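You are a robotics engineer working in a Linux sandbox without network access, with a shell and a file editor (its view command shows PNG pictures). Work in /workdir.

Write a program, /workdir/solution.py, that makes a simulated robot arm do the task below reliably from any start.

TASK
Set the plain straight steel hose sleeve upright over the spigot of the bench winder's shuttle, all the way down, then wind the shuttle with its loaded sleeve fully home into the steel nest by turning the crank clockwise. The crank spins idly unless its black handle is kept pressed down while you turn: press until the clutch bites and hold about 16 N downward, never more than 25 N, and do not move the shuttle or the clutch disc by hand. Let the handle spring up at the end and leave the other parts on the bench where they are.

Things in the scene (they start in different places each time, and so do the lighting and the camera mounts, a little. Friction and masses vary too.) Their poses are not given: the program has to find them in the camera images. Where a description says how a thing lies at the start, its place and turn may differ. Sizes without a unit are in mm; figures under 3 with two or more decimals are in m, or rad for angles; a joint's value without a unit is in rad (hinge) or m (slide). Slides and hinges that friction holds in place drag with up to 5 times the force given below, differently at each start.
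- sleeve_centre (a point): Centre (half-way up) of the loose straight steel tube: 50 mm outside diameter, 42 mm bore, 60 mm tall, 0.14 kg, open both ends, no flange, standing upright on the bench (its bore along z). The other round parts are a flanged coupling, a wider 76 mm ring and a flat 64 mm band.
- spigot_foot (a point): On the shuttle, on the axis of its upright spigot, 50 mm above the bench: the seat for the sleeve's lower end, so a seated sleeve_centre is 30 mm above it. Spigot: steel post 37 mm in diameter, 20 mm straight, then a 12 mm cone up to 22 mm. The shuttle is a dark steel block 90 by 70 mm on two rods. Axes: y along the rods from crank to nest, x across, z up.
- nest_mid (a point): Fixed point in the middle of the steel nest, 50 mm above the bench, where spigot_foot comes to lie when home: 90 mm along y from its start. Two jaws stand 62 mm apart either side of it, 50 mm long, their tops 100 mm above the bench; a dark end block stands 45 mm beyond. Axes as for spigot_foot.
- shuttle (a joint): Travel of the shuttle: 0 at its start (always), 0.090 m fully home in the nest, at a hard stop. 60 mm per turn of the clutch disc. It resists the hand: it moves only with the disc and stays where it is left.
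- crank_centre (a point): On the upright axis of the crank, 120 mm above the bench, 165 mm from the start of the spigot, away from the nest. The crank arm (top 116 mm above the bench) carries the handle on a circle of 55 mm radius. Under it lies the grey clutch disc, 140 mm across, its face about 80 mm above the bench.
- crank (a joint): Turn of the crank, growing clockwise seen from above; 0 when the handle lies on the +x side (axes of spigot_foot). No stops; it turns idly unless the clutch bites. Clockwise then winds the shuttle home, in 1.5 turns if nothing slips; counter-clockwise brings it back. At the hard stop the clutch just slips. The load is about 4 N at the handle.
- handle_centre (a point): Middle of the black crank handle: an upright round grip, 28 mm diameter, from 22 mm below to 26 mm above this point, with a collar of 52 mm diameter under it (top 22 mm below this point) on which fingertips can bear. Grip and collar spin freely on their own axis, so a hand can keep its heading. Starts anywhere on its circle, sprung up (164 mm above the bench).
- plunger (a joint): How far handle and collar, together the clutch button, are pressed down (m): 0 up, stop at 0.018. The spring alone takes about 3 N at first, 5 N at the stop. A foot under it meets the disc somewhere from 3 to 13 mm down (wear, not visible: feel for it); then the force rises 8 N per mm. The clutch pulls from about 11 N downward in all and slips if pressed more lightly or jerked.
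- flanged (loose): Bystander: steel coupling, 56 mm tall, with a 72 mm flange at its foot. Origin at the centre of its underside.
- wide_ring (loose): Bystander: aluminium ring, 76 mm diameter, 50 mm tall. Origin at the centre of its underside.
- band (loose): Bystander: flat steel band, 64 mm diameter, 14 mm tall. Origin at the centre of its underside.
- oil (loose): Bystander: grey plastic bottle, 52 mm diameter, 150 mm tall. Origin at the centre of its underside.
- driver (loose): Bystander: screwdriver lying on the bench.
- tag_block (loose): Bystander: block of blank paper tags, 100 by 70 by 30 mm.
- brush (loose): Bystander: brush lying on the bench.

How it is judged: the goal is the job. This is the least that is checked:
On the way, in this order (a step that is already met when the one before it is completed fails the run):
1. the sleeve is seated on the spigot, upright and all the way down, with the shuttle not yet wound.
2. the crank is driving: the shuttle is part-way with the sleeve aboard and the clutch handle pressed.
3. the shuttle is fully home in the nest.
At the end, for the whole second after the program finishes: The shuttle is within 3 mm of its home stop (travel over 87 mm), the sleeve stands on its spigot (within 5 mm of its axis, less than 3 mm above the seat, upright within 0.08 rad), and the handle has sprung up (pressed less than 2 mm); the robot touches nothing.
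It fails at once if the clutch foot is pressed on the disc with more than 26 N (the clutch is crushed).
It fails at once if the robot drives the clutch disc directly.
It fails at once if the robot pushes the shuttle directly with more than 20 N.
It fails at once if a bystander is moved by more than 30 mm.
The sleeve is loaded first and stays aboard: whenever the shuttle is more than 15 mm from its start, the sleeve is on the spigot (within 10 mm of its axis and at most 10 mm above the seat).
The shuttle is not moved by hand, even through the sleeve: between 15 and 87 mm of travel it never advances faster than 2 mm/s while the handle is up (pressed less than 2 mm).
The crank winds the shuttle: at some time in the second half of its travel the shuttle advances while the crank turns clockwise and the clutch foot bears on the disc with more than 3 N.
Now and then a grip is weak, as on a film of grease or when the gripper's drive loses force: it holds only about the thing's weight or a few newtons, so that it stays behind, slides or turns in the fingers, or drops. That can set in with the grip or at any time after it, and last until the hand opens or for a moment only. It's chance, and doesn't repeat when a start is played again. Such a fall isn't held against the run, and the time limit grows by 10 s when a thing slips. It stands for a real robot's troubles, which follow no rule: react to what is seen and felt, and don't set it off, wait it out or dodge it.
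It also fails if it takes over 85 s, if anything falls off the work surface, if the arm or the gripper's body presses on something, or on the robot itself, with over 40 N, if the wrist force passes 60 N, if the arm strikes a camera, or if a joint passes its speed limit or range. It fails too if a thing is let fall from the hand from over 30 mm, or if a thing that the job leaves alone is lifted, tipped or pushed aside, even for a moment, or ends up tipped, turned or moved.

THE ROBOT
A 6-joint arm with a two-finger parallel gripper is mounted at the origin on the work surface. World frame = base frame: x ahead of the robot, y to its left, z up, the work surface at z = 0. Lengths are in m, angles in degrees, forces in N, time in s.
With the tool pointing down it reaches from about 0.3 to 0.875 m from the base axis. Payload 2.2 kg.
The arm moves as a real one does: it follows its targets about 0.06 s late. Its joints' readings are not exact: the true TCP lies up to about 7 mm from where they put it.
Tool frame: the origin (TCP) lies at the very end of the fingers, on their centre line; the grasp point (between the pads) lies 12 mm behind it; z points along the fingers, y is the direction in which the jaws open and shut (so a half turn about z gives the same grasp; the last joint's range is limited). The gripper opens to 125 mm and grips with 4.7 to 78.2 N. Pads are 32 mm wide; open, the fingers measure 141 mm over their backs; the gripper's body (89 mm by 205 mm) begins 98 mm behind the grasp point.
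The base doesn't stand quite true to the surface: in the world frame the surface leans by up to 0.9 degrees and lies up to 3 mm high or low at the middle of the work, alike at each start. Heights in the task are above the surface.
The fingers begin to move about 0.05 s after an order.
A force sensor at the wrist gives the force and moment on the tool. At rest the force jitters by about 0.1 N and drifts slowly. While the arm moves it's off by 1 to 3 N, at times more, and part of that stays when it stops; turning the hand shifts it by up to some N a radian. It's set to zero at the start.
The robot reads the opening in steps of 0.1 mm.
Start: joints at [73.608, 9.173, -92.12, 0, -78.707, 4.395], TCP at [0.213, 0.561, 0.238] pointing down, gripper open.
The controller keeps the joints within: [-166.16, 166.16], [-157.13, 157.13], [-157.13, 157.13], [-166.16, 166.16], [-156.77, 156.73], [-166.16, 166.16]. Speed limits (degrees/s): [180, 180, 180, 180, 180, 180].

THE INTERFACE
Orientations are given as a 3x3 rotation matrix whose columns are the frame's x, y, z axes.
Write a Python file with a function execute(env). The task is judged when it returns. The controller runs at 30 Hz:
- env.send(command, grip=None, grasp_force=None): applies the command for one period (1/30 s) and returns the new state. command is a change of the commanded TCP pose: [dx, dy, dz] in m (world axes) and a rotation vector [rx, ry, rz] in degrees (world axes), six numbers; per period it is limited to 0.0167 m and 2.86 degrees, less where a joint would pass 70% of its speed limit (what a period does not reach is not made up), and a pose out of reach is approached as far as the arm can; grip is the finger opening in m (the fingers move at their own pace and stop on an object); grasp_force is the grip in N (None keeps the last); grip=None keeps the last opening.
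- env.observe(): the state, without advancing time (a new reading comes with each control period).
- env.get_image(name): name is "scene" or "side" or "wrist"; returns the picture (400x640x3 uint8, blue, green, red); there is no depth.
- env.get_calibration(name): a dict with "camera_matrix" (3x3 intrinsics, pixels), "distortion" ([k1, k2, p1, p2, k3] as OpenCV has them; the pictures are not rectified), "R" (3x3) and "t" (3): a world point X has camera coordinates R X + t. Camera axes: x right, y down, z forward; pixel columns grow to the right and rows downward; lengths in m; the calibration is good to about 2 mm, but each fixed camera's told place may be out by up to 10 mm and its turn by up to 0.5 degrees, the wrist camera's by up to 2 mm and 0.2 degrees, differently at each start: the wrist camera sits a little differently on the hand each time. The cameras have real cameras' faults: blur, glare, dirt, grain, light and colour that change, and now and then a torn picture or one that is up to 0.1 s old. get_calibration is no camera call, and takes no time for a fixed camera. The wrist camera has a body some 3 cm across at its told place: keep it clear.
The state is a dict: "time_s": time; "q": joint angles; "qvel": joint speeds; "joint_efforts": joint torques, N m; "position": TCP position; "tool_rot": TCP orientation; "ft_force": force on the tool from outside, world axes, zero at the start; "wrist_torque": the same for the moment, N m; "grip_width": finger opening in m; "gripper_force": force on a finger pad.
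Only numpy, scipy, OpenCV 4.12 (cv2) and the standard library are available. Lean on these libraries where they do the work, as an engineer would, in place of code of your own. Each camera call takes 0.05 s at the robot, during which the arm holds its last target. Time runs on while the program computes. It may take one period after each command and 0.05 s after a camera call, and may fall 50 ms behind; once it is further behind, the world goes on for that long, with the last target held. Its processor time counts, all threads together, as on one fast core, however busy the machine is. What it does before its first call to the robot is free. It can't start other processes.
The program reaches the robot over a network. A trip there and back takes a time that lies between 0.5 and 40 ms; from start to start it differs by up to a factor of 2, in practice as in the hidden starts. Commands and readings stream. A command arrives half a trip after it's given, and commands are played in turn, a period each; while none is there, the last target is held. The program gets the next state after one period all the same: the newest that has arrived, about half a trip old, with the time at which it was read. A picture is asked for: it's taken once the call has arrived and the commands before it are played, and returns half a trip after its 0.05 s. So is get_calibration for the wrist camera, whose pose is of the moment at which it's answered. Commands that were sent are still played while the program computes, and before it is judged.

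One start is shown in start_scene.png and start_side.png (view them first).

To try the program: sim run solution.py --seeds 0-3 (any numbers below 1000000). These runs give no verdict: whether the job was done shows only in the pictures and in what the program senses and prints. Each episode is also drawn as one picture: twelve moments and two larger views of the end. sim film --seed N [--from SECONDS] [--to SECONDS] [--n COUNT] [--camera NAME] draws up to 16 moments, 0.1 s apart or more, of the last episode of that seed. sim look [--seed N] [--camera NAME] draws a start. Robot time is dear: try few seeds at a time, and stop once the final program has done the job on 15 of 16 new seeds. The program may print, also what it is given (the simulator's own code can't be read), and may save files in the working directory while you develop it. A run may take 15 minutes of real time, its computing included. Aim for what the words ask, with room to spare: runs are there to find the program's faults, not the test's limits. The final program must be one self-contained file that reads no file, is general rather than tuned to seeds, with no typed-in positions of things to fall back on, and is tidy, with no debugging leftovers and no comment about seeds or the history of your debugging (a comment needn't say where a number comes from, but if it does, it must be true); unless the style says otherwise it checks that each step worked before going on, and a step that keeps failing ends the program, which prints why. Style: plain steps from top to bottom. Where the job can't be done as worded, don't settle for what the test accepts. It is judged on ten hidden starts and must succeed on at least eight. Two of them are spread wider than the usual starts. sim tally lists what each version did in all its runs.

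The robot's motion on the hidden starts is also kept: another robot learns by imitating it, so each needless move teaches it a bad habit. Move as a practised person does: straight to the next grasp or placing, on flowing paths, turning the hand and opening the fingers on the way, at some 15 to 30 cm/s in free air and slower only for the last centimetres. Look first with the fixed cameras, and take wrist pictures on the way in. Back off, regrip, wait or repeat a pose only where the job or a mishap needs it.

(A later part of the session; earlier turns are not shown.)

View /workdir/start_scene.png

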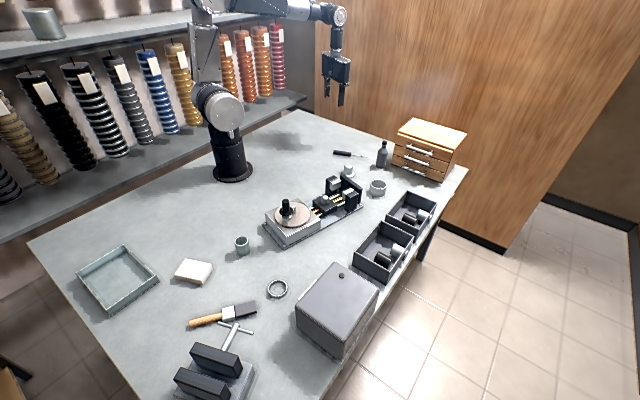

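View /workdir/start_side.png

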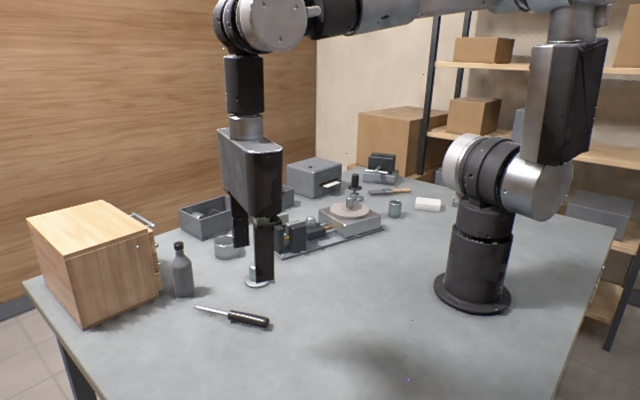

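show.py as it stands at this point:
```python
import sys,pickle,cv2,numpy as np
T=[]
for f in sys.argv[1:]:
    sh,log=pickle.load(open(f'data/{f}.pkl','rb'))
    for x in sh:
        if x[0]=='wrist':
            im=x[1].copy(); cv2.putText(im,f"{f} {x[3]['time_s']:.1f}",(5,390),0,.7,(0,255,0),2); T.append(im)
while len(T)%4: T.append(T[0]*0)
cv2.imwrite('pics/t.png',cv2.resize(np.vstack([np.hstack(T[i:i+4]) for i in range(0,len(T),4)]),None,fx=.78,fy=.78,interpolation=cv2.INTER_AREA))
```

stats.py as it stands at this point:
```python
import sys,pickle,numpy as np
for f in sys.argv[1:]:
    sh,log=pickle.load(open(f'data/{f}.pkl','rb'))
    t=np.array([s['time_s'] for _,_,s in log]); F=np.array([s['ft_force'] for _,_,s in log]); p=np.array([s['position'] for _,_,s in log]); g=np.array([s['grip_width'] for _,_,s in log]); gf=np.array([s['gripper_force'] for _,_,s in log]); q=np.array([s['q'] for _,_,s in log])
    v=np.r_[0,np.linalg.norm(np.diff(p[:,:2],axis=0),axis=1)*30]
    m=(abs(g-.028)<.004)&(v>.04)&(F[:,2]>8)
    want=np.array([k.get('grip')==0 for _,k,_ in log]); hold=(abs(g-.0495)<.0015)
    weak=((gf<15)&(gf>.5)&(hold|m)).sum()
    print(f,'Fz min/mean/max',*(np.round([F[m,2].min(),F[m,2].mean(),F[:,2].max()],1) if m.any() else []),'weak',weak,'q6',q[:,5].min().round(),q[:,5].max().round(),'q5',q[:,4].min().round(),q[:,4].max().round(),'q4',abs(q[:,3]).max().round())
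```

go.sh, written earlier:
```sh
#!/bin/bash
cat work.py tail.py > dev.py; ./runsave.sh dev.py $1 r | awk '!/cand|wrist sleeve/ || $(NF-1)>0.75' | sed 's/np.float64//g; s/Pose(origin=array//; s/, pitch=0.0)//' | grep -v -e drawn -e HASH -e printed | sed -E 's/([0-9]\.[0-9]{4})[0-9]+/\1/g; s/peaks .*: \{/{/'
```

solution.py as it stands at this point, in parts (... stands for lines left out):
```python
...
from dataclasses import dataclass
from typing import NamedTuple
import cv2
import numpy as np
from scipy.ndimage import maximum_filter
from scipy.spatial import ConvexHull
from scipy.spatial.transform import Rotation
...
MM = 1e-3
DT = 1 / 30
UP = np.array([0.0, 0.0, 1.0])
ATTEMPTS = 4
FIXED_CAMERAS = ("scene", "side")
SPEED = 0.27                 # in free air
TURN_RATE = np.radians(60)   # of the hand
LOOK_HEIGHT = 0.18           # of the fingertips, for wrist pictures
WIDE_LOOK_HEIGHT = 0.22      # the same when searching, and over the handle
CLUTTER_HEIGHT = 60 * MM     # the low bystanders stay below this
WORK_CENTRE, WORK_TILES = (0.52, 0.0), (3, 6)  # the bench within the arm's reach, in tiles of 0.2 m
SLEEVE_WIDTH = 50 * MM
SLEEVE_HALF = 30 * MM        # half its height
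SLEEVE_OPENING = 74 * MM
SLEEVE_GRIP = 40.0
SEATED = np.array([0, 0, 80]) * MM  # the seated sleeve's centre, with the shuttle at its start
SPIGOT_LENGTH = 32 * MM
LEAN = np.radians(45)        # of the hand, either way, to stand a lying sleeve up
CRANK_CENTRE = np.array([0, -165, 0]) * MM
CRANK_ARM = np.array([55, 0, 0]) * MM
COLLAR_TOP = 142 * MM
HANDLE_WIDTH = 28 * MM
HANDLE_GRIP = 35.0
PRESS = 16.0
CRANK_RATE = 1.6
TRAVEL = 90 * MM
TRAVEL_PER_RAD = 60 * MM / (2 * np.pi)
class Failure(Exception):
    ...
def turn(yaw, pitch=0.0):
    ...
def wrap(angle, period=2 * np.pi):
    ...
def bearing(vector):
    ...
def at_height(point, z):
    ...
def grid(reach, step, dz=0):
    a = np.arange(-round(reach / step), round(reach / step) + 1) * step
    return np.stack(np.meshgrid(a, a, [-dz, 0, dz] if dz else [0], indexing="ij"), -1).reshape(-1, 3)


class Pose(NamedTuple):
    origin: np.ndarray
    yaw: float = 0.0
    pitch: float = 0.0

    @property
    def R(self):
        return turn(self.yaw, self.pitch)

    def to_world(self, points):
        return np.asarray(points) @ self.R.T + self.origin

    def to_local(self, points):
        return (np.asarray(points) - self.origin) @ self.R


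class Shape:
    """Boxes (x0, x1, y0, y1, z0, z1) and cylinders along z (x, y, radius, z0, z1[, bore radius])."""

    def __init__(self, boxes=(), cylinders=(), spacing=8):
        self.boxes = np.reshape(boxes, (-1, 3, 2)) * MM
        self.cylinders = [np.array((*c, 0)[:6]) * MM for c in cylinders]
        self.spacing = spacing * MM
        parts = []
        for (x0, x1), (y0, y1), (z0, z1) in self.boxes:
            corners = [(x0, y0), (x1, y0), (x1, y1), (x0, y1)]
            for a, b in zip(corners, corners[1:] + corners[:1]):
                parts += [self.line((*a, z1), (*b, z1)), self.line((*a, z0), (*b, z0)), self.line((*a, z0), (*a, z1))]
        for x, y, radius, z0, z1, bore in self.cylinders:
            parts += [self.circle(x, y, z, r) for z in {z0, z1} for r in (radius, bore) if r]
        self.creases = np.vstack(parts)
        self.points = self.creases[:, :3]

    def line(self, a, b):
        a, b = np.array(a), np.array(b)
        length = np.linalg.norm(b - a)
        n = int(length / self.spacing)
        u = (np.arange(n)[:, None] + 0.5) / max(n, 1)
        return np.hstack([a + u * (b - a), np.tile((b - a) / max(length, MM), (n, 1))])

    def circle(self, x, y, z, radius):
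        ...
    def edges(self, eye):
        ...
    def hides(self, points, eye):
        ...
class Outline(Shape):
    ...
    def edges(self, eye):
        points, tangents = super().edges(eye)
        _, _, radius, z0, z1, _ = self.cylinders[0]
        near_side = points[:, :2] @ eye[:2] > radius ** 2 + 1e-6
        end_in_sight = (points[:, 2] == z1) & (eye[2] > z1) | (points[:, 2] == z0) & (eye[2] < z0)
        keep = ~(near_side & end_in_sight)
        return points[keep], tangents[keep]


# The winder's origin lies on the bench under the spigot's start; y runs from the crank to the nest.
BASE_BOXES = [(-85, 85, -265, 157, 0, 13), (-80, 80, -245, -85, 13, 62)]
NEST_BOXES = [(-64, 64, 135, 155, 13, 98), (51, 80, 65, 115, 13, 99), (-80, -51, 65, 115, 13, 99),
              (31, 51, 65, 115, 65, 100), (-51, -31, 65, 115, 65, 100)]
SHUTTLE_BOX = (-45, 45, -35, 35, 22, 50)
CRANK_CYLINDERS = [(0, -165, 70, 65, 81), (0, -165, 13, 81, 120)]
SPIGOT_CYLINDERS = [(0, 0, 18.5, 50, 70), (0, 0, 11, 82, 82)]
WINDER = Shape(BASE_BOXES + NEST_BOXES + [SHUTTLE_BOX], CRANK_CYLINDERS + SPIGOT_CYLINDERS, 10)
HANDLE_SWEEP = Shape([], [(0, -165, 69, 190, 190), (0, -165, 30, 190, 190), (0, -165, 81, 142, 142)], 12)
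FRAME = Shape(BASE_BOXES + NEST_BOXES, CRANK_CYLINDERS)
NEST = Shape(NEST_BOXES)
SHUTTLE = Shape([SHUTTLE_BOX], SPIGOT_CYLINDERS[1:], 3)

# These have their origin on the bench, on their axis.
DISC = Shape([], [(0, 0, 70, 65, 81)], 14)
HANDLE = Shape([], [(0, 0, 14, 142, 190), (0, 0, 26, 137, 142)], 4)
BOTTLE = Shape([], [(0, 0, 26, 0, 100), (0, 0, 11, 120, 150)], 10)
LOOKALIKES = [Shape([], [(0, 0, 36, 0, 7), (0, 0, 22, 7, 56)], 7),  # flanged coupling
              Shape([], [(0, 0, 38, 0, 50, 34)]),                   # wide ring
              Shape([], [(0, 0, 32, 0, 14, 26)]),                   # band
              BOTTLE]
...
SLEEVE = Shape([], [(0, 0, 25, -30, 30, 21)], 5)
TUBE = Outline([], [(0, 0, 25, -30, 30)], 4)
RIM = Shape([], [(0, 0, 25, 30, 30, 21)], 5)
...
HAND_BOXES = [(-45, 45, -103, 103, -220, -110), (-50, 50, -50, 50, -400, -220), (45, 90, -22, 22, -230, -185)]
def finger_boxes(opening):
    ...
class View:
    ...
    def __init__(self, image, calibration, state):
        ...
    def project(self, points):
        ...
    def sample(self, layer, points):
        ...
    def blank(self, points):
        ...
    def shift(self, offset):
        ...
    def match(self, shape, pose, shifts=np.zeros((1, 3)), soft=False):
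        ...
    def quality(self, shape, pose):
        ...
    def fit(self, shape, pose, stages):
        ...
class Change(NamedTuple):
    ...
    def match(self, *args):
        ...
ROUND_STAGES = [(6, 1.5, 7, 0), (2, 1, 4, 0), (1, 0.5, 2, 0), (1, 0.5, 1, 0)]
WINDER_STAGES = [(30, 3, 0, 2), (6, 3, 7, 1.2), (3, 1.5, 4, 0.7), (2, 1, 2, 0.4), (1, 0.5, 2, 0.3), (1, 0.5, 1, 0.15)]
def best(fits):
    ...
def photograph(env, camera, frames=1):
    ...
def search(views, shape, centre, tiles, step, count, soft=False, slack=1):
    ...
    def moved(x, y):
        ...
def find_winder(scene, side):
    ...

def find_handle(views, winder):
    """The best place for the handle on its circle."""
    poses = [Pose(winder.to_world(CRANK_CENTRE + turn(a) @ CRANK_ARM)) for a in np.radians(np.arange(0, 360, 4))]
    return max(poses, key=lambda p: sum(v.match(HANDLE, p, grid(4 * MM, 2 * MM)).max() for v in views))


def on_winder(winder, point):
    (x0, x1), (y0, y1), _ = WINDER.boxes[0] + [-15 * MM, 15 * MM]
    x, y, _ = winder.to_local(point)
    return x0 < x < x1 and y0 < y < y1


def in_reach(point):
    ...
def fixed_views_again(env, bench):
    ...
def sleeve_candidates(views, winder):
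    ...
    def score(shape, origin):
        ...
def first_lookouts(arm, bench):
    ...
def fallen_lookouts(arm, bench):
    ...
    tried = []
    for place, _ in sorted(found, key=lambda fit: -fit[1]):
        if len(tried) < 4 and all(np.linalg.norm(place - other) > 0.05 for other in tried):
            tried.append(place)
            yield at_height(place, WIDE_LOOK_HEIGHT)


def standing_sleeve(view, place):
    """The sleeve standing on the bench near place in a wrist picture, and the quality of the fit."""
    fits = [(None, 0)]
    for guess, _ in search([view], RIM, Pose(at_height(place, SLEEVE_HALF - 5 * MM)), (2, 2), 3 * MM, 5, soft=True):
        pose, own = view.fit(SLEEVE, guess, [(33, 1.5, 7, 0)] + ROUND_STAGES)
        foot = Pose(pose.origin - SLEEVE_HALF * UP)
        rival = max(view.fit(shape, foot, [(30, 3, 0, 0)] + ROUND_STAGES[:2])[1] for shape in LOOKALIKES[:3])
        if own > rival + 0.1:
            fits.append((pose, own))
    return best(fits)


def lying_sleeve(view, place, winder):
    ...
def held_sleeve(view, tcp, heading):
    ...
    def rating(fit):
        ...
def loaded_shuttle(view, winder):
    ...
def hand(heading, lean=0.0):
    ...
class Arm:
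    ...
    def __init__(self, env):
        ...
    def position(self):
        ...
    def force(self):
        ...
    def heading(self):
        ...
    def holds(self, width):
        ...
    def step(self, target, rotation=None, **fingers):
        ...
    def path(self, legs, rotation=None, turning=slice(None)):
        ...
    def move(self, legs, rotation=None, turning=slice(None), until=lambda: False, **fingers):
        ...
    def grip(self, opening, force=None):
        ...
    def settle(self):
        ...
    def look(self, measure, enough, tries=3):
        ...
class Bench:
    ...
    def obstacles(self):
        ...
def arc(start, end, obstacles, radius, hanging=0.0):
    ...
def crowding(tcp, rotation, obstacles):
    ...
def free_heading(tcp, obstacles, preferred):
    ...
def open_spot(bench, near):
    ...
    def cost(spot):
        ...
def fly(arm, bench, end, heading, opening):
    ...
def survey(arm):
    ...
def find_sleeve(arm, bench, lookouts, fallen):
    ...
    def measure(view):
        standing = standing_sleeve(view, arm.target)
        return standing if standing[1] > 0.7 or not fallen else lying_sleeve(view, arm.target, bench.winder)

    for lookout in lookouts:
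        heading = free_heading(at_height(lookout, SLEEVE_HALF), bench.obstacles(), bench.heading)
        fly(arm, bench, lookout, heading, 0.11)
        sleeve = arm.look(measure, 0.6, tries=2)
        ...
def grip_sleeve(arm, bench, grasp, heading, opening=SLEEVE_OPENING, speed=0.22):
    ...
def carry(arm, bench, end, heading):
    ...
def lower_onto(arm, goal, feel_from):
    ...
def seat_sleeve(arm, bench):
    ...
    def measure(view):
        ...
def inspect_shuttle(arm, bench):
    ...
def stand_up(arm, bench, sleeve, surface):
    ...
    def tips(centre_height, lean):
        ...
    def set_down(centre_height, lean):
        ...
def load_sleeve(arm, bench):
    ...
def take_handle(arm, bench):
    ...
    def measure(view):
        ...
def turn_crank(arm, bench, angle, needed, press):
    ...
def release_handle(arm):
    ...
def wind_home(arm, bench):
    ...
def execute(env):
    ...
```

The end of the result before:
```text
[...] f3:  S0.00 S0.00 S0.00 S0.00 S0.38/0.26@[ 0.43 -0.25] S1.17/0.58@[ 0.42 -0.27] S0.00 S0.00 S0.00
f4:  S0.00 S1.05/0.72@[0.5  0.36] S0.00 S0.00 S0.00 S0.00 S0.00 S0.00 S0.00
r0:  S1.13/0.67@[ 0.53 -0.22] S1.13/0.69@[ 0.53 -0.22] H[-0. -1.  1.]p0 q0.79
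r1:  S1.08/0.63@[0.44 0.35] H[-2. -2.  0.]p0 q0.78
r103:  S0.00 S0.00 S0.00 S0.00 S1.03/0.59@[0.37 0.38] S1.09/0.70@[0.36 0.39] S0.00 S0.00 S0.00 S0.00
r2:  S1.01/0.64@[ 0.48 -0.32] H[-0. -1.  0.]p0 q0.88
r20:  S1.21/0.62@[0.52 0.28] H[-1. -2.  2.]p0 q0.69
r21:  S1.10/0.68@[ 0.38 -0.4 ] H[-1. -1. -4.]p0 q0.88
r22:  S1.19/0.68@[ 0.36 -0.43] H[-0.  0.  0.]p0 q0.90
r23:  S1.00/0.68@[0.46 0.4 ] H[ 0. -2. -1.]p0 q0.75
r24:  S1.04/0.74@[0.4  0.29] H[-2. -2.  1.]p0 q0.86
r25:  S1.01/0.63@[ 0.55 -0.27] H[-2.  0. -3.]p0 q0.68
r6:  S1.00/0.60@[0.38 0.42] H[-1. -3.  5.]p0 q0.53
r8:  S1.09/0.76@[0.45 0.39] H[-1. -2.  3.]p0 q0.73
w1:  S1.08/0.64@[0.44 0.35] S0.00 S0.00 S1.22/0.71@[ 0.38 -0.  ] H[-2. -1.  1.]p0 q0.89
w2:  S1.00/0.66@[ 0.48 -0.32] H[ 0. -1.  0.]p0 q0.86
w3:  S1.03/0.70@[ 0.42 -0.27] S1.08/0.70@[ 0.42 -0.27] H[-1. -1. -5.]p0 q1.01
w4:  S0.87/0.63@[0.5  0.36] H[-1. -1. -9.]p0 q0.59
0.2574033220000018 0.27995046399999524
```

```bash
cd /workdir; python3 - <<'E'
s=open('work.py').read()
def rep(a,b):
    global s
    assert s.count(a)==1,(s.count(a),a); s=s.replace(a,b)
rep('''def on_winder(winder, point):
    (x0, x1), (y0, y1), _ = WINDER.boxes[0] + [-15 * MM, 15 * MM]''','''def on_winder(winder, point, margin=15 * MM):
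    (x0, x1), (y0, y1), _ = WINDER.boxes[0] + [-margin, margin]''')
rep("def standing_sleeve(view, place):","def standing_sleeve(view, place, winder):")
rep("        if own > rival + 0.1:\n            fits","        if own > rival + 0.1 and not on_winder(winder, pose.origin, -15 * MM):\n            fits")
rep("standing_sleeve(view, arm.target)","standing_sleeve(view, arm.target, bench.winder)")
rep("arm.look(measure, 0.6, tries=2)","arm.look(measure, 0.65, tries=2)")
open('work.py','w').write(s)
open('solution.py','w').write(''.join(l for l in s.splitlines(True) if '#DBG' not in l))
E
awk 'length>120{print FILENAME": "FNR": "length}' solution.py; sim run solution.py --seeds 103,200-207 | grep -v -e printed -e drawn | sed 's/peaks .*: {/{/'
```

```text
seed 103: ran (23.41 s, 0.39 s of it while the program computed)
  {'wrist_N': 21.64, 'joint_speed': 0.29}
    Done: the sleeve is on the spigot and the shuttle is home, at 90.3 mm.
seed 200: ran (25.15 s, 0.42 s of it while the program computed)
  {'wrist_N': 20.49, 'joint_speed': 0.26}
    Done: the sleeve is on the spigot and the shuttle is home, at 90.4 mm.
seed 201: ran (23.32 s, 0.46 s of it while the program computed)
  {'wrist_N': 18.63, 'joint_speed': 0.26}
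    Done: the sleeve is on the spigot and the shuttle is home, at 90.1 mm.
seed 202: ran (22.14 s, 0.36 s of it while the program computed)
  {'wrist_N': 20.51, 'joint_speed': 0.29}
    Done: the sleeve is on the spigot and the shuttle is home, at 90.0 mm.
seed 203: ran (22.06 s, 0.44 s of it while the program computed)
  {'wrist_N': 25.28, 'joint_speed': 0.2}
    Done: the sleeve is on the spigot and the shuttle is home, at 96.4 mm.
seed 204: ran (24.92 s, 0.42 s of it while the program computed)
  {'wrist_N': 19.29, 'joint_speed': 0.25}
    Done: the sleeve is on the spigot and the shuttle is home, at 90.2 mm.
seed 205: ran (22.27 s, 0.49 s of it while the program computed)
  {'wrist_N': 19.71, 'joint_speed': 0.21}
    Done: the sleeve is on the spigot and the shuttle is home, at 89.4 mm.
seed 206: ran (21.88 s, 0.41 s of it while the program computed)
  {'wrist_N': 22.52, 'joint_speed': 0.22}
    Done: the sleeve is on the spigot and the shuttle is home, at 89.8 mm.
seed 207: ran (22.13 s, 0.4 s of it while the program computed)
  {'wrist_N': 20.6, 'joint_speed': 0.25}
    Done: the sleeve is on the spigot and the shuttle is home, at 90.3 mm.
9 run
```

```bash
cd /workdir; ./go.sh 203 | grep -v -e cand -e 'wrist sl'; python3 show.py r203; python3 stats.py r203
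```

View /workdir/pics/t.png

```text
seed 203: ran (21.98 s, 0.33 s of it while the program computed)
  {'wrist_N': 25.4, 'joint_speed': 0.2}
     0.38 winder ([0.6383, 0.0584, 0.    ]), yaw=(-0.1745) 0.6081
     0.44 bottle [0.6175 0.4525 0.    ] 0.6331
     2.23 look measure 1.01
     3.73 gripped 0.0500 [-0.1759  0.5833 -0.542 ]
     6.22 held [-0.1085 -0.9967  3.    ] 0.0 0.6183
     6.22 winder ([ 0.6215,  0.0734, -0.011 ]), yaw=(-0.1466) 0.9241
     6.22 look measure 0.92
     8.02 seat 0.0004 [-1.7799 -0.0825  7.9762]
    10.14 handle ([ 0.6185,  0.0754, -0.011 ]), yaw=(-0.1422) 0.6453 [ 0.6002 -0.1452 -0.017 ] 1.0249 0.0574
    10.14 look measure 0.65
    11.47 touch 0.0044 0.1348 [-0.555   0.7892  3.2121]
    18.94 turned 561.8363 True
    20.67 shuttle [ 0.6519 91.8933 -7.     90.3933] 0.9693 1.2176 0.3714
    20.67 look <lambda> 0.97
    20.67 Done: the sleeve is on the spigot and the shuttle is home, at 90.4 mm.
1 run
r203 Fz min/mean/max 12.0 16.1 21.1 weak 0 q6 -90.0 4.0 q5 -79.0 -54.0 q4 0.0
```

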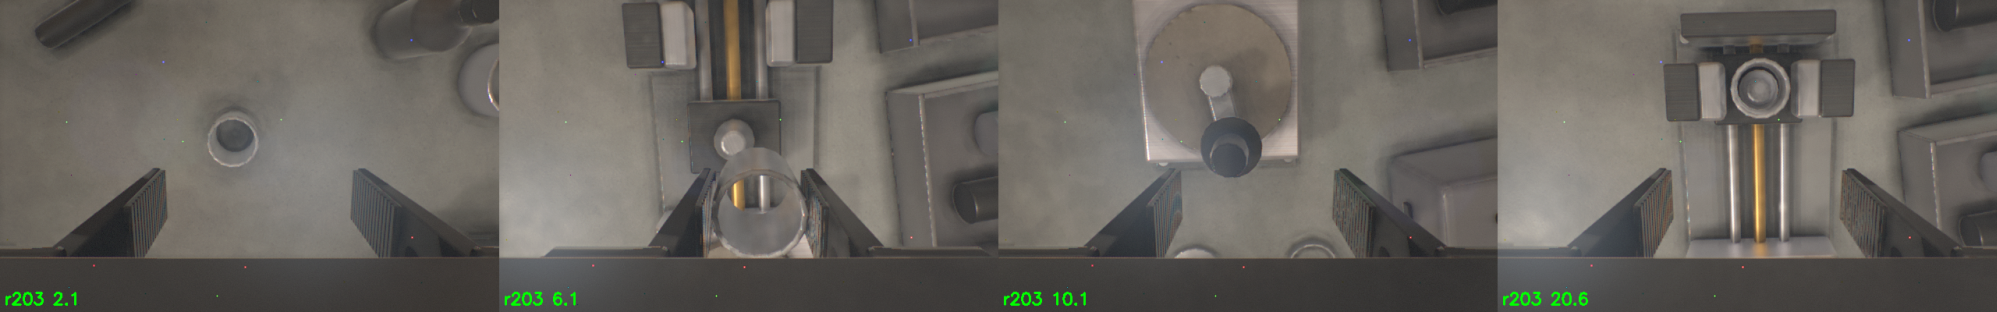

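```bash
cd /workdir; cat > t10.py <<'E'
import work as S, numpy as np, pickle,glob
from types import SimpleNamespace as N
np.set_printoptions(precision=2,suppress=True,linewidth=200); S.print=lambda *a:None
M={'now':S.SHUTTLE,'spig':S.Shape([],[(0,0,11,82,82)],2),'spig2':S.Shape([],[(0,0,11,82,82),(0,0,18.5,70,70)],2),'front':S.Shape([(-45,45,-35,-34.9,49.9,50)],[(0,0,11,82,82)],3)}
fr=M['front']; c=fr.creases; fr.creases=np.vstack([fr.line((-.045,-.035,.05),(.045,-.035,.05)),fr.circle(0,0,.082,.011)]); fr.boxes=fr.boxes[:0]
for f in sorted(glob.glob('data/[rw][0-9]*.pkl'))+['data/d10.pkl','data/d13.pkl','data/e15.pkl']:
    if f in('data/r103.pkl',): continue
    sh,log=pickle.load(open(f,'rb')); d={x[0]:x for x in sh[:4]}
    env=N(get_image=lambda n:d[n][1],get_calibration=lambda n:d[n][2],observe=lambda:sh[0][3]); b=S.survey(S.Arm(env))
    v=S.View(*sh[-1][1:4]); w,_=v.fit(S.FRAME,b.winder,S.WINDER_STAGES); ys=np.arange(82,98.1,.25); line=f[5:-4].ljust(5)
    for k,m in M.items():
        sc=v.match(m,S.Pose(w.to_world([0,.09,0]),w.yaw),np.outer(ys/1e3-.09,w.R[:,1])); i=sc.argmax(); line+=f" | {k} {ys[i]:.1f} {sc[i]:.2f} 2nd {sc[abs(ys-ys[i])>2].max():.2f}"
    print(line)
E
python3 t10.py
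```

```text
r0    | now 89.8 0.56 2nd 0.46 | spig 90.0 1.13 2nd 0.63 | spig2 90.0 1.11 2nd 0.70 | front 90.5 1.03 2nd 0.42
r1    | now 89.8 0.43 2nd 0.41 | spig 90.0 1.21 2nd 0.63 | spig2 89.8 0.93 2nd 0.55 | front 90.0 0.84 2nd 0.36
r2    | now 90.2 0.38 2nd 0.35 | spig 90.0 1.01 2nd 0.66 | spig2 90.0 0.70 2nd 0.60 | front 90.2 0.96 2nd 0.28
r20   | now 89.8 0.53 2nd 0.42 | spig 89.2 0.90 2nd 0.56 | spig2 89.0 0.98 2nd 0.61 | front 89.8 0.81 2nd 0.48
r203  | now 97.5 0.49 2nd 0.38 | spig 90.2 0.79 2nd 0.55 | spig2 90.2 0.94 2nd 0.62 | front 91.0 0.79 2nd 0.49
r21   | now 90.8 0.40 2nd 0.38 | spig 90.0 1.02 2nd 0.67 | spig2 90.0 0.78 2nd 0.68 | front 91.0 1.01 2nd 0.38
r22   | now 90.2 0.49 2nd 0.43 | spig 90.2 1.01 2nd 0.52 | spig2 90.0 0.83 2nd 0.58 | front 90.8 0.91 2nd 0.39
r23   | now 89.8 0.51 2nd 0.35 | spig 89.8 1.19 2nd 0.71 | spig2 89.8 1.02 2nd 0.60 | front 90.0 0.96 2nd 0.73
r24   | now 90.5 0.43 2nd 0.35 | spig 89.8 1.08 2nd 0.67 | spig2 89.8 0.78 2nd 0.68 | front 91.0 1.09 2nd 0.34
r25   | now 97.2 0.42 2nd 0.38 | spig 90.0 0.97 2nd 0.49 | spig2 90.5 0.99 2nd 0.67 | front 91.0 0.84 2nd 0.43
r6    | now 90.2 0.37 2nd 0.29 | spig 90.8 0.69 2nd 0.43 | spig2 90.8 0.84 2nd 0.68 | front 90.5 0.75 2nd 0.37
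r8    | now 96.8 0.50 2nd 0.45 | spig 87.8 0.66 2nd 0.61 | spig2 90.0 0.93 2nd 0.59 | front 90.2 0.74 2nd 0.48
w1    | now 90.0 0.50 2nd 0.47 | spig 90.0 1.16 2nd 0.58 | spig2 90.0 0.94 2nd 0.74 | front 90.2 0.84 2nd 0.41
w2    | now 89.8 0.40 2nd 0.36 | spig 89.8 1.14 2nd 0.68 | spig2 89.8 0.80 2nd 0.60 | front 90.2 0.98 2nd 0.32
w3    | now 89.8 0.55 2nd 0.39 | spig 89.8 0.93 2nd 0.60 | spig2 89.5 0.78 2nd 0.71 | front 90.5 0.93 2nd 0.34
w4    | now 97.0 0.49 2nd 0.47 | spig 89.0 0.76 2nd 0.60 | spig2 90.0 0.95 2nd 0.64 | front 90.2 0.93 2nd 0.47
d10   | now 90.2 0.46 2nd 0.39 | spig 90.2 1.09 2nd 0.54 | spig2 90.2 1.05 2nd 0.73 | front 90.8 1.04 2nd 0.38
d13   | now 89.8 0.47 2nd 0.39 | spig 89.5 1.17 2nd 0.64 | spig2 89.5 1.02 2nd 0.64 | front 90.0 1.11 2nd 0.40
e15   | now 89.8 0.46 2nd 0.42 | spig 89.2 0.98 2nd 0.59 | spig2 90.0 1.01 2nd 0.70 | front 90.0 0.89 2nd 0.56
```

```bash
cd /workdir; python3 - <<'E'
s=open('work.py').read()
def rep(a,b):
    global s
    assert s.count(a)==1,(s.count(a),a); s=s.replace(a,b)
rep('''    """Boxes (x0, x1, y0, y1, z0, z1) and cylinders along z (x, y, radius, z0, z1[, bore radius])."""

    def __init__(self, boxes=(), cylinders=(), spacing=8):''','''    """Boxes (x0, x1, y0, y1, z0, z1), cylinders along z (x, y, radius, z0, z1[, bore radius]) and lone lines."""

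    def __init__(self, boxes=(), cylinders=(), spacing=8, lines=()):''')
rep("        parts = []\n        for (x0","        parts = [self.line(*np.array(ends) * MM) for ends in lines]\n        for (x0")
rep("SHUTTLE = Shape([SHUTTLE_BOX], SPIGOT_CYLINDERS[1:], 3)","# What shows of the loaded shuttle: the spigot inside the sleeve, and the block's edge towards the crank.\nSHUTTLE = Shape([], [(0, 0, 18.5, 70, 70), (0, 0, 11, 82, 82)], 3, lines=[((-45, -35, 50), (45, -35, 50))])")
rep("SHUTTLE_BOX = (-45, 45, -35, 35, 22, 50)\n","SHUTTLE_BOX = (-45, 45, -35, 35, 22, 50)\n")
rep("(b - a) / max(length, MM)","(b - a) / max(length, MM)")
open('work.py','w').write(s)
open('solution.py','w').write(''.join(l for l in s.splitlines(True) if '#DBG' not in l))
t=open('t10.py').read()
a=t.index("M={"); b=t.index("for f in"); open('t10.py','w').write(t[:a]+"M={'now':S.SHUTTLE}\n"+t[b:])
E
python3 t10.py | awk '{printf "%s/%s/%s ",$4,$5,$7}'; echo; sed -n '1,/^# -* moving/p' solution.py
```

```text
90.2/1.03/0.57 90.0/0.81/0.47 90.2/0.76/0.42 89.5/0.81/0.60 90.8/0.83/0.57 90.8/0.82/0.51 90.5/0.80/0.50 90.0/0.94/0.61 91.0/0.87/0.50 91.0/0.92/0.54 90.8/0.83/0.44 90.0/0.89/0.55 90.2/0.81/0.58 90.2/0.80/0.43 90.2/0.77/0.50 90.2/1.00/0.57 90.5/1.01/0.57 90.0/1.03/0.55 90.0/0.95/0.64 
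"""Seat the steel sleeve on the winder's spigot, then crank the shuttle home.

Things are found by matching the edges of simple solid models to the pictures: roughly with the
fixed cameras, exactly with the wrist camera. Seating and cranking are guided by the wrist force.
Units are m, rad, N and s, except in the models, which are in mm.
"""
from dataclasses import dataclass
from typing import NamedTuple

import cv2
import numpy as np
from scipy.ndimage import maximum_filter
from scipy.spatial import ConvexHull
from scipy.spatial.transform import Rotation

cv2.setNumThreads(1)

MM = 1e-3
DT = 1 / 30
UP = np.array([0.0, 0.0, 1.0])
ATTEMPTS = 4
FIXED_CAMERAS = ("scene", "side")

SPEED = 0.27                 # in free air
TURN_RATE = np.radians(60)   # of the hand
LOOK_HEIGHT = 0.18           # of the fingertips, for wrist pictures
WIDE_LOOK_HEIGHT = 0.22      # the same when searching, and over the handle
CLUTTER_HEIGHT = 60 * MM     # the low bystanders stay below this
WORK_CENTRE, WORK_TILES = (0.52, 0.0), (3, 6)  # the bench within the arm's reach, in tiles of 0.2 m

SLEEVE_WIDTH = 50 * MM
SLEEVE_HALF = 30 * MM        # half its height
SLEEVE_OPENING = 74 * MM
SLEEVE_GRIP = 40.0
SEATED = np.array([0, 0, 80]) * MM  # the seated sleeve's centre, with the shuttle at its start
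SPIGOT_LENGTH = 32 * MM
LEAN = np.radians(45)        # of the hand, either way, to stand a lying sleeve up

CRANK_CENTRE = np.array([0, -165, 0]) * MM
CRANK_ARM = np.array([55, 0, 0]) * MM
COLLAR_TOP = 142 * MM
HANDLE_WIDTH = 28 * MM
HANDLE_GRIP = 35.0
PRESS = 16.0
CRANK_RATE = 1.6
TRAVEL = 90 * MM
TRAVEL_PER_RAD = 60 * MM / (2 * np.pi)


class Failure(Exception):
    """A step keeps failing; the message says why."""


# ---------------------------------------------------------------- geometry and models

def turn(yaw, pitch=0.0):
    c, s, cp, sp = np.cos(yaw), np.sin(yaw), np.cos(pitch), np.sin(pitch)
    return np.array([[c * cp, -s, c * sp], [s * cp, c, s * sp], [-sp, 0, cp]])


def wrap(angle, period=2 * np.pi):
    return (angle + period / 2) % period - period / 2


def bearing(vector):
    return np.arctan2(vector[1], vector[0])


def at_height(point, z):
    return np.array([point[0], point[1], z])


def grid(reach, step, dz=0):
    a = np.arange(-round(reach / step), round(reach / step) + 1) * step
    return np.stack(np.meshgrid(a, a, [-dz, 0, dz] if dz else [0], indexing="ij"), -1).reshape(-1, 3)


class Pose(NamedTuple):
    origin: np.ndarray
    yaw: float = 0.0
    pitch: float = 0.0

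    @property
    def R(self):
        return turn(self.yaw, self.pitch)

    def to_world(self, points):
        return np.asarray(points) @ self.R.T + self.origin

    def to_local(self, points):
        return (np.asarray(points) - self.origin) @ self.R


class Shape:
    """Boxes (x0, x1, y0, y1, z0, z1), cylinders along z (x, y, radius, z0, z1[, bore radius]) and lone lines."""

    def __init__(self, boxes=(), cylinders=(), spacing=8, lines=()):
        self.boxes = np.reshape(boxes, (-1, 3, 2)) * MM
        self.cylinders = [np.array((*c, 0)[:6]) * MM for c in cylinders]
        self.spacing = spacing * MM
        parts = [self.line(*np.array(ends) * MM) for ends in lines]
        for (x0, x1), (y0, y1), (z0, z1) in self.boxes:
            corners = [(x0, y0), (x1, y0), (x1, y1), (x0, y1)]
            for a, b in zip(corners, corners[1:] + corners[:1]):
                parts += [self.line((*a, z1), (*b, z1)), self.line((*a, z0), (*b, z0)), self.line((*a, z0), (*a, z1))]
        for x, y, radius, z0, z1, bore in self.cylinders:
            parts += [self.circle(x, y, z, r) for z in {z0, z1} for r in (radius, bore) if r]
        self.creases = np.vstack(parts)
        self.points = self.creases[:, :3]

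    def line(self, a, b):
        a, b = np.array(a), np.array(b)
        length = np.linalg.norm(b - a)
        n = int(length / self.spacing)
        u = (np.arange(n)[:, None] + 0.5) / max(n, 1)
        return np.hstack([a + u * (b - a), np.tile((b - a) / max(length, MM), (n, 1))])

    def circle(self, x, y, z, radius):
        a = np.linspace(0, 2 * np.pi, max(12, int(2 * np.pi * radius / self.spacing)), endpoint=False)
        return np.c_[x + radius * np.cos(a), y + radius * np.sin(a), z + 0 * a, -np.sin(a), np.cos(a), 0 * a]

    def edges(self, eye):
        """Points and tangents of the edges that are seen from eye, all in the shape's frame."""
        parts = [self.creases]
        for x, y, radius, z0, z1, _ in self.cylinders:
            distance = np.hypot(eye[0] - x, eye[1] - y)
            if distance > 0.25 * abs(eye[2] - z1) + radius:
                for side in (-1, 1):
                    a = np.arctan2(eye[1] - y, eye[0] - x) + side * np.arccos(radius / distance)
                    foot = (x + radius * np.cos(a), y + radius * np.sin(a))
                    parts.append(self.line((*foot, z0), (*foot, z1)))
        edges = np.vstack(parts)
        edges = edges[~self.hides(edges[:, :3], eye)]
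        return edges[:, :3], edges[:, 3:]

    def hides(self, points, eye):
        """For each point: does the shape block its line of sight to eye?"""
        skin = 0.3 * MM
        px, py, pz = start = np.ascontiguousarray(points.T)
        rx, ry, rz = ray = eye[:, None] - start + 1e-9
        low = (self.boxes[..., :1] + skin - start) / ray
        high = (self.boxes[..., 1:] - skin - start) / ray
        hidden = (np.minimum(low, high).max(1).clip(0) < np.maximum(low, high).min(1)).any(0)
        for x, y, radius, z0, z1, bore in self.cylinders:
            if z1 > z0:
                low, high = (z0 + skin - pz) / rz, (z1 - skin - pz) / rz
                enter, leave = np.minimum(low, high).clip(0), np.maximum(low, high)
                closest = np.clip(((x - px) * rx + (y - py) * ry) / (rx * rx + ry * ry), enter, leave)
                t = np.array([closest, enter, leave])
                off_axis = np.hypot(px + t * rx - x, py + t * ry - y)
                hidden |= (leave > enter) & (off_axis[0] < radius - skin) & (off_axis.max(0) > bore + skin)
        return hidden


class Outline(Shape):
    """A single cylinder, of which only the outline counts, so that an end seen edge-on is not counted twice."""

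    def edges(self, eye):
        points, tangents = super().edges(eye)
        _, _, radius, z0, z1, _ = self.cylinders[0]
        near_side = points[:, :2] @ eye[:2] > radius ** 2 + 1e-6
        end_in_sight = (points[:, 2] == z1) & (eye[2] > z1) | (points[:, 2] == z0) & (eye[2] < z0)
        keep = ~(near_side & end_in_sight)
        return points[keep], tangents[keep]


# The winder's origin lies on the bench under the spigot's start; y runs from the crank to the nest.
BASE_BOXES = [(-85, 85, -265, 157, 0, 13), (-80, 80, -245, -85, 13, 62)]
NEST_BOXES = [(-64, 64, 135, 155, 13, 98), (51, 80, 65, 115, 13, 99), (-80, -51, 65, 115, 13, 99),
              (31, 51, 65, 115, 65, 100), (-51, -31, 65, 115, 65, 100)]
SHUTTLE_BOX = (-45, 45, -35, 35, 22, 50)
CRANK_CYLINDERS = [(0, -165, 70, 65, 81), (0, -165, 13, 81, 120)]
SPIGOT_CYLINDERS = [(0, 0, 18.5, 50, 70), (0, 0, 11, 82, 82)]
WINDER = Shape(BASE_BOXES + NEST_BOXES + [SHUTTLE_BOX], CRANK_CYLINDERS + SPIGOT_CYLINDERS, 10)
HANDLE_SWEEP = Shape([], [(0, -165, 69, 190, 190), (0, -165, 30, 190, 190), (0, -165, 81, 142, 142)], 12)
FRAME = Shape(BASE_BOXES + NEST_BOXES, CRANK_CYLINDERS)
NEST = Shape(NEST_BOXES)
# What shows of the loaded shuttle: the spigot inside the sleeve, and the block's edge towards the crank.
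SHUTTLE = Shape([], [(0, 0, 18.5, 70, 70), (0, 0, 11, 82, 82)], 3, lines=[((-45, -35, 50), (45, -35, 50))])

# These have their origin on the bench, on their axis.
DISC = Shape([], [(0, 0, 70, 65, 81)], 14)
HANDLE = Shape([], [(0, 0, 14, 142, 190), (0, 0, 26, 137, 142)], 4)
BOTTLE = Shape([], [(0, 0, 26, 0, 100), (0, 0, 11, 120, 150)], 10)
LOOKALIKES = [Shape([], [(0, 0, 36, 0, 7), (0, 0, 22, 7, 56)], 7),  # flanged coupling
              Shape([], [(0, 0, 38, 0, 50, 34)]),                   # wide ring
              Shape([], [(0, 0, 32, 0, 14, 26)]),                   # band
              BOTTLE]

# These have their origin in the sleeve's centre.
SLEEVE = Shape([], [(0, 0, 25, -30, 30, 21)], 5)
TUBE = Outline([], [(0, 0, 25, -30, 30)], 4)
RIM = Shape([], [(0, 0, 25, 30, 30, 21)], 5)

# In the tool frame: the gripper's body, the wrist above it and the wrist camera.
HAND_BOXES = [(-45, 45, -103, 103, -220, -110), (-50, 50, -50, 50, -400, -220), (45, 90, -22, 22, -230, -185)]


def finger_boxes(opening):
    half = opening / 2 / MM
    return [(-17, 17, half - 1, half + 11, -130, 1), (-17, 17, -half - 11, 1 - half, -130, 1)]


# ---------------------------------------------------------------- seeing

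class View:
    """A rectified picture as a field of edge directions, with the robot's own hand blanked out."""

    def __init__(self, image, calibration, state):
        K, distortion, R, t = (np.array(calibration[k], float) for k in ("camera_matrix", "distortion", "R", "t"))
        self.P = K @ np.c_[R, t]
        self.eye = -R.T @ t
        grey = cv2.undistort(cv2.cvtColor(image, cv2.COLOR_BGR2GRAY), K, distortion)
        smooth = cv2.GaussianBlur(np.sqrt(grey.astype(np.float32) + 10), (0, 0), 0.8)
        gx, gy = cv2.Sobel(smooth, cv2.CV_32F, 1, 0), cv2.Sobel(smooth, cv2.CV_32F, 0, 1)
        energy = gx * gx + gy * gy + 1e-6
        noise = 4 * np.median(energy[::4, ::4]) + 0.3
        weight = 1 / np.sqrt(energy * (cv2.GaussianBlur(energy, (0, 0), 2.5) + noise))
        # Doubled angles, so that it does not matter which side of an edge is the darker one.
        self.sharp = cv2.merge([(gx * gx - gy * gy) * weight, 2 * gx * gy * weight])
        self.soft = cv2.GaussianBlur(self.sharp, (0, 0), 1.5)
        self.clear = np.ones(grey.shape, np.uint8)
        for box in finger_boxes(state["grip_width"]) + [(-25, 25, -104, 104, -190, -128)]:
            corners = np.stack(np.meshgrid(box[:2], box[2:4], box[4:]), -1).reshape(-1, 3) * MM
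            self.blank(corners @ state["tool_rot"].T + state["position"])

    def project(self, points):
        h = points @ self.P[:, :3].T + self.P[:, 3]
        return h[..., :2] / h[..., 2:]

    def sample(self, layer, points):
        return cv2.remap(layer, self.project(points).astype(np.float32)[None], None, cv2.INTER_NEAREST)[0]

    def blank(self, points):
        hull = cv2.convexHull(self.project(points).round().astype(np.int32))
        for layer in (self.sharp, self.soft, self.clear):
            cv2.fillConvexPoly(layer, hull, 0)

    def shift(self, offset):
        """Move the camera's assumed place by offset."""
        self.P[:, 3] -= self.P[:, :3] @ offset
        self.eye = self.eye + offset

    def match(self, shape, pose, shifts=np.zeros((1, 3)), soft=False):
        """Mean edge evidence for the shape at pose, moved by each of shifts."""
        points, tangents = (a @ pose.R.T for a in shape.edges(pose.to_local(self.eye)))
        du, dv = (self.project(points + pose.origin + MM * tangents) - self.project(points + pose.origin)).T
        length = np.hypot(du, dv) + 1e-9
        expected = (np.array([dv * dv - du * du, -2 * du * dv]) / (length * length.sum())).T.astype(np.float32)
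        origins = ((pose.origin + shifts) @ self.P[:, :3].T + self.P[:, 3]).astype(np.float32)
        offsets = (points @ self.P[:, :3].T).astype(np.float32)
        scores = []
        for i in range(0, len(shifts), 256):
            u, v, w = (origins[i:i + 256, k, None] + offsets[:, k] for k in range(3))
            found = cv2.remap(self.soft if soft else self.sharp, u / w, v / w, cv2.INTER_LINEAR)
            scores.append(np.einsum("ij,j", found.reshape(len(u), -1), expected.ravel()))
        return np.concatenate(scores)

    def quality(self, shape, pose):
        """Edge evidence for the part of the shape that is in the picture: about 1 if it is there, 0 if not."""
        points, _ = shape.edges(pose.to_local(self.eye))
        return self.match(shape, pose)[0] / max(0.3, self.sample(self.clear, pose.to_world(points)).mean())

    def fit(self, shape, pose, stages):
        """The best pose near the given one, and its quality.

        Each stage tries a grid around the best pose so far: (reach, step, height step in mm, yaw step in degrees).
        Height is varied along the line of sight, so that it changes only the size in the picture.
        """
        for reach, step, dz, dyaw in stages:
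            shifts = grid(reach * MM, step * MM, dz * MM)
            sight = self.eye - pose.to_world(shape.points.mean(0))
            shifts[:, :2] += shifts[:, 2:] * sight[:2] / sight[2]
            turned = [pose._replace(yaw=pose.yaw + a) for a in np.radians([-dyaw, 0, dyaw] if dyaw else [0])]
            scores = np.array([self.match(shape, p, shifts, soft=step >= 3) for p in turned])
            i, j = np.unravel_index(scores.argmax(), scores.shape)
            pose = turned[i]._replace(origin=pose.origin + shifts[j])
        return pose, self.quality(shape, pose)


class Change(NamedTuple):
    """Two views of one fixed camera, matching only what is new in the later one."""
    now: View
    before: View

    def match(self, *args):
        return self.now.match(*args) - self.before.match(*args).clip(0)


ROUND_STAGES = [(6, 1.5, 7, 0), (2, 1, 4, 0), (1, 0.5, 2, 0), (1, 0.5, 1, 0)]
WINDER_STAGES = [(30, 3, 0, 2), (6, 3, 7, 1.2), (3, 1.5, 4, 0.7), (2, 1, 2, 0.4), (1, 0.5, 2, 0.3), (1, 0.5, 1, 0.15)]


def best(fits):
    return max(fits, key=lambda fit: fit[1])


def photograph(env, camera, frames=1):
    image = np.mean([env.get_image(camera) for _ in range(frames)], axis=0, dtype=np.float32)
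    return View(image.astype(np.uint8), env.get_calibration(camera), env.observe())


def search(views, shape, centre, tiles, step, count, soft=False, slack=1):
    """The best places for a shape, as (pose, score), on tiles of 0.2 m around the pose centre.

    The views may disagree about a place within a square of slack steps.
    """
    n = round(0.2 / step)
    xs, ys, inner = ((np.arange(k * n) - (k * n - 1) / 2) * step for k in (*tiles, 1))
    tile = np.stack(np.meshgrid(inner, inner, [0], indexing="ij"), -1).reshape(-1, 3)

    def moved(x, y):
        return centre._replace(origin=centre.origin + [x, y, 0])

    total = np.mean([maximum_filter(np.block([[view.match(shape, moved(x, y), tile, soft).reshape(n, n)
                                               for y in ys.reshape(-1, n).mean(1)]
                                              for x in xs.reshape(-1, n).mean(1)]), slack) for view in views], axis=0)
    ranked = cv2.GaussianBlur(total, (0, 0), 0.25 * slack)
    peaks = np.argwhere(ranked == maximum_filter(ranked, round(0.045 / step)))
    peaks = peaks[np.argsort(-ranked[tuple(peaks.T)])[:count]]
    return [(moved(xs[i], ys[j]), total[i, j]) for i, j in peaks]


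def find_winder(scene, side):
    """Find the clutch disc, then the way the rest of the winder points from it."""
    fits = []
    for disc, _ in search([scene, side], DISC, Pose(at_height(WORK_CENTRE, 0)), WORK_TILES, 8 * MM, 6, soft=True):
        poses = [Pose(disc.origin - turn(yaw) @ CRANK_CENTRE, yaw) for yaw in np.radians(np.arange(-180, 180, 8))]
        pose = max(poses, key=lambda p: scene.match(WINDER, p, grid(8 * MM, 8 * MM), soft=True).max())
        fits.append(scene.fit(WINDER, pose, [(16, 4, 0, 3), (8, 4, 0, 2), (4, 2, 0, 1), (2, 1, 0, 0.5)]))
        if fits[-1][1] > 0.45:
            break
    return best(fits)


def find_handle(views, winder):
    """The best place for the handle on its circle."""
    poses = [Pose(winder.to_world(CRANK_CENTRE + turn(a) @ CRANK_ARM)) for a in np.radians(np.arange(0, 360, 4))]
    return max(poses, key=lambda p: sum(v.match(HANDLE, p, grid(4 * MM, 2 * MM)).max() for v in views))


def on_winder(winder, point, margin=15 * MM):
    (x0, x1), (y0, y1), _ = WINDER.boxes[0] + [-margin, margin]
    x, y, _ = winder.to_local(point)
    return x0 < x < x1 and y0 < y < y1


def in_reach(point):
    return 0.28 < np.hypot(*point[:2]) < 0.82


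def fixed_views_again(env, bench):
    """New pictures from the fixed cameras, placed like the first ones."""
    views = [photograph(env, camera, 3) for camera in FIXED_CAMERAS]
    for view, first in zip(views, bench.views):
        view.shift(first.eye - view.eye)
    return views


def sleeve_candidates(views, winder):
    """Where the fixed cameras show something like the standing sleeve: the sure places and the doubtful ones."""
    def score(shape, origin):
        scores = [view.match(shape, Pose(origin), grid(12 * MM, 2 * MM)).max() for view in views]
        return (np.mean(scores) + max(scores)) / 2

    sure, doubtful = [], []
    for pose, _ in search(views, SLEEVE, Pose(at_height(WORK_CENTRE, SLEEVE_HALF)), WORK_TILES, 4 * MM, 14, slack=5):
        if in_reach(pose.origin) and not on_winder(winder, pose.origin):
            own = score(SLEEVE, pose.origin)
            rival = max(score(shape, at_height(pose.origin, 0)) for shape in LOOKALIKES)
            if own > 0.7 and own > rival + 0.1:
                sure.append(pose.origin)
            elif own > 0.5 and own > rival:
                doubtful.append(pose.origin)
    return sure, doubtful[:3]


def first_lookouts(arm, bench):
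    """Points from which to look down for the standing sleeve, the likeliest first."""
    sure, _ = sleeve_candidates(bench.views, bench.winder)
    yield from (at_height(place, LOOK_HEIGHT) for place in sure)
    # The nest hides some bench from the scene camera, and the hand hides the bench on the way there from the other.
    spots = grid(0.3, 0.01) + SLEEVE_HALF * UP
    spots = bench.winder.to_world(spots[NEST.hides(spots, bench.winder.to_local(bench.views[0].eye))])
    hidden = [spot for spot in spots if not on_winder(bench.winder, spot)]
    if hidden:
        middle = np.mean(hidden, axis=0)
        yield at_height(middle + 0.2 * (arm.target - middle), WIDE_LOOK_HEIGHT)
    sure, doubtful = sleeve_candidates(fixed_views_again(arm.env, bench), bench.winder)
    whole_reach = [turn(a) @ [0.55, 0, 0] for a in np.radians(np.arange(50, -51, -20))]
    yield from (at_height(place, WIDE_LOOK_HEIGHT) for place in sure + doubtful + whole_reach)


def fallen_lookouts(arm, bench):
    """Points from which to look down for a lost sleeve: here, then where the fixed cameras show something new."""
    yield at_height(arm.target, WIDE_LOOK_HEIGHT)
    changes = [Change(*pair) for pair in zip(fixed_views_again(arm.env, bench), bench.views)]
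    found = []
    for yaw, pitch in [(0, 0)] + [(yaw, np.pi / 2) for yaw in np.radians(np.arange(0, 180, 20))]:
        around = Pose(at_height(WORK_CENTRE, SLEEVE_WIDTH / 2), yaw, pitch)
        found += [(p.origin, score) for p, score in search(changes, SLEEVE, around, WORK_TILES, 5 * MM, 3, slack=3)
                  if in_reach(p.origin) and not on_winder(bench.winder, p.origin)]
    tried = []
    for place, _ in sorted(found, key=lambda fit: -fit[1]):
        if len(tried) < 4 and all(np.linalg.norm(place - other) > 0.05 for other in tried):
            tried.append(place)
            yield at_height(place, WIDE_LOOK_HEIGHT)


def standing_sleeve(view, place, winder):
    """The sleeve standing on the bench near place in a wrist picture, and the quality of the fit."""
    fits = [(None, 0)]
    for guess, _ in search([view], RIM, Pose(at_height(place, SLEEVE_HALF - 5 * MM)), (2, 2), 3 * MM, 5, soft=True):
        pose, own = view.fit(SLEEVE, guess, [(33, 1.5, 7, 0)] + ROUND_STAGES)
        foot = Pose(pose.origin - SLEEVE_HALF * UP)
        rival = max(view.fit(shape, foot, [(30, 3, 0, 0)] + ROUND_STAGES[:2])[1] for shape in LOOKALIKES[:3])
        if own > rival + 0.1 and not on_winder(winder, pose.origin, -15 * MM):
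            fits.append((pose, own))
    return best(fits)


def lying_sleeve(view, place, winder):
    """The sleeve lying on the bench near place in a wrist picture, and the quality of the fit."""
    fits = [(None, 0)]
    shifts = grid(51 * MM, 3 * MM)
    for yaw in np.radians(np.arange(0, 180, 10)):
        pose = Pose(at_height(place, SLEEVE_WIDTH / 2 - 5 * MM), yaw, np.pi / 2)
        pose = pose._replace(origin=pose.origin + shifts[view.match(TUBE, pose, shifts, soft=True).argmax()])
        pose, _ = view.fit(TUBE, pose, [(4, 1, 5, 4), (2, 1, 3, 2), (1, 0.5, 1, 1)])
        if not on_winder(winder, pose.origin):
            fits.append((pose, view.match(TUBE, pose)[0]))
    return best(fits)


def held_sleeve(view, tcp, heading):
    """The sleeve between the fingers: as it was gripped, unless it is clearly seen to have slid or swung."""
    def rating(fit):
        pose, quality = fit
        return quality - 0.3 * abs(pose.pitch) - 5 * np.linalg.norm(pose.origin - tcp)

    rough = [view.fit(SLEEVE, Pose(tcp - drop * UP, heading, pitch), [(12, 1, 0, 0)])
             for drop in np.arange(-6, 23, 7) * MM for pitch in np.radians(np.arange(-24, 25, 4))]
    fine = [view.fit(SLEEVE, pose, [(1, 0.5, 2, 0), (1, 0.5, 1, 0)]) for pose, _ in sorted(rough, key=rating)[-4:]]
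    pose, quality = max(fine, key=rating)
    return pose if quality > 0.5 else Pose(tcp, heading)


def loaded_shuttle(view, winder):
    """From a wrist picture: the shuttle's travel, and whether the sleeve is seated on it."""
    winder, quality = view.fit(FRAME, winder, WINDER_STAGES[1:])
    along = np.outer(np.arange(-4, 95, 0.5) * MM, winder.R[:, 1])
    rough = along[view.match(RIM, Pose(winder.to_world(SEATED)), along, soft=True).argmax()]
    sleeve, seen = view.fit(RIM, Pose(winder.to_world(SEATED) + rough), ROUND_STAGES)
    x, y, z = winder.to_local(sleeve.origin) - SEATED
    # The sleeve has play on the spigot, so the travel is read from the shuttle itself.
    play = np.arange(-4, 4.1, 0.25) * MM
    scores = view.match(SHUTTLE, Pose(winder.to_world([0, y, 0]), winder.yaw), np.outer(play, winder.R[:, 1]))
    seated = abs(x) < 6 * MM and abs(z) < 12 * MM
    return (y + play[scores.argmax()], seated), min(quality, seen)


# ---------------------------------------------------------------- moving
```

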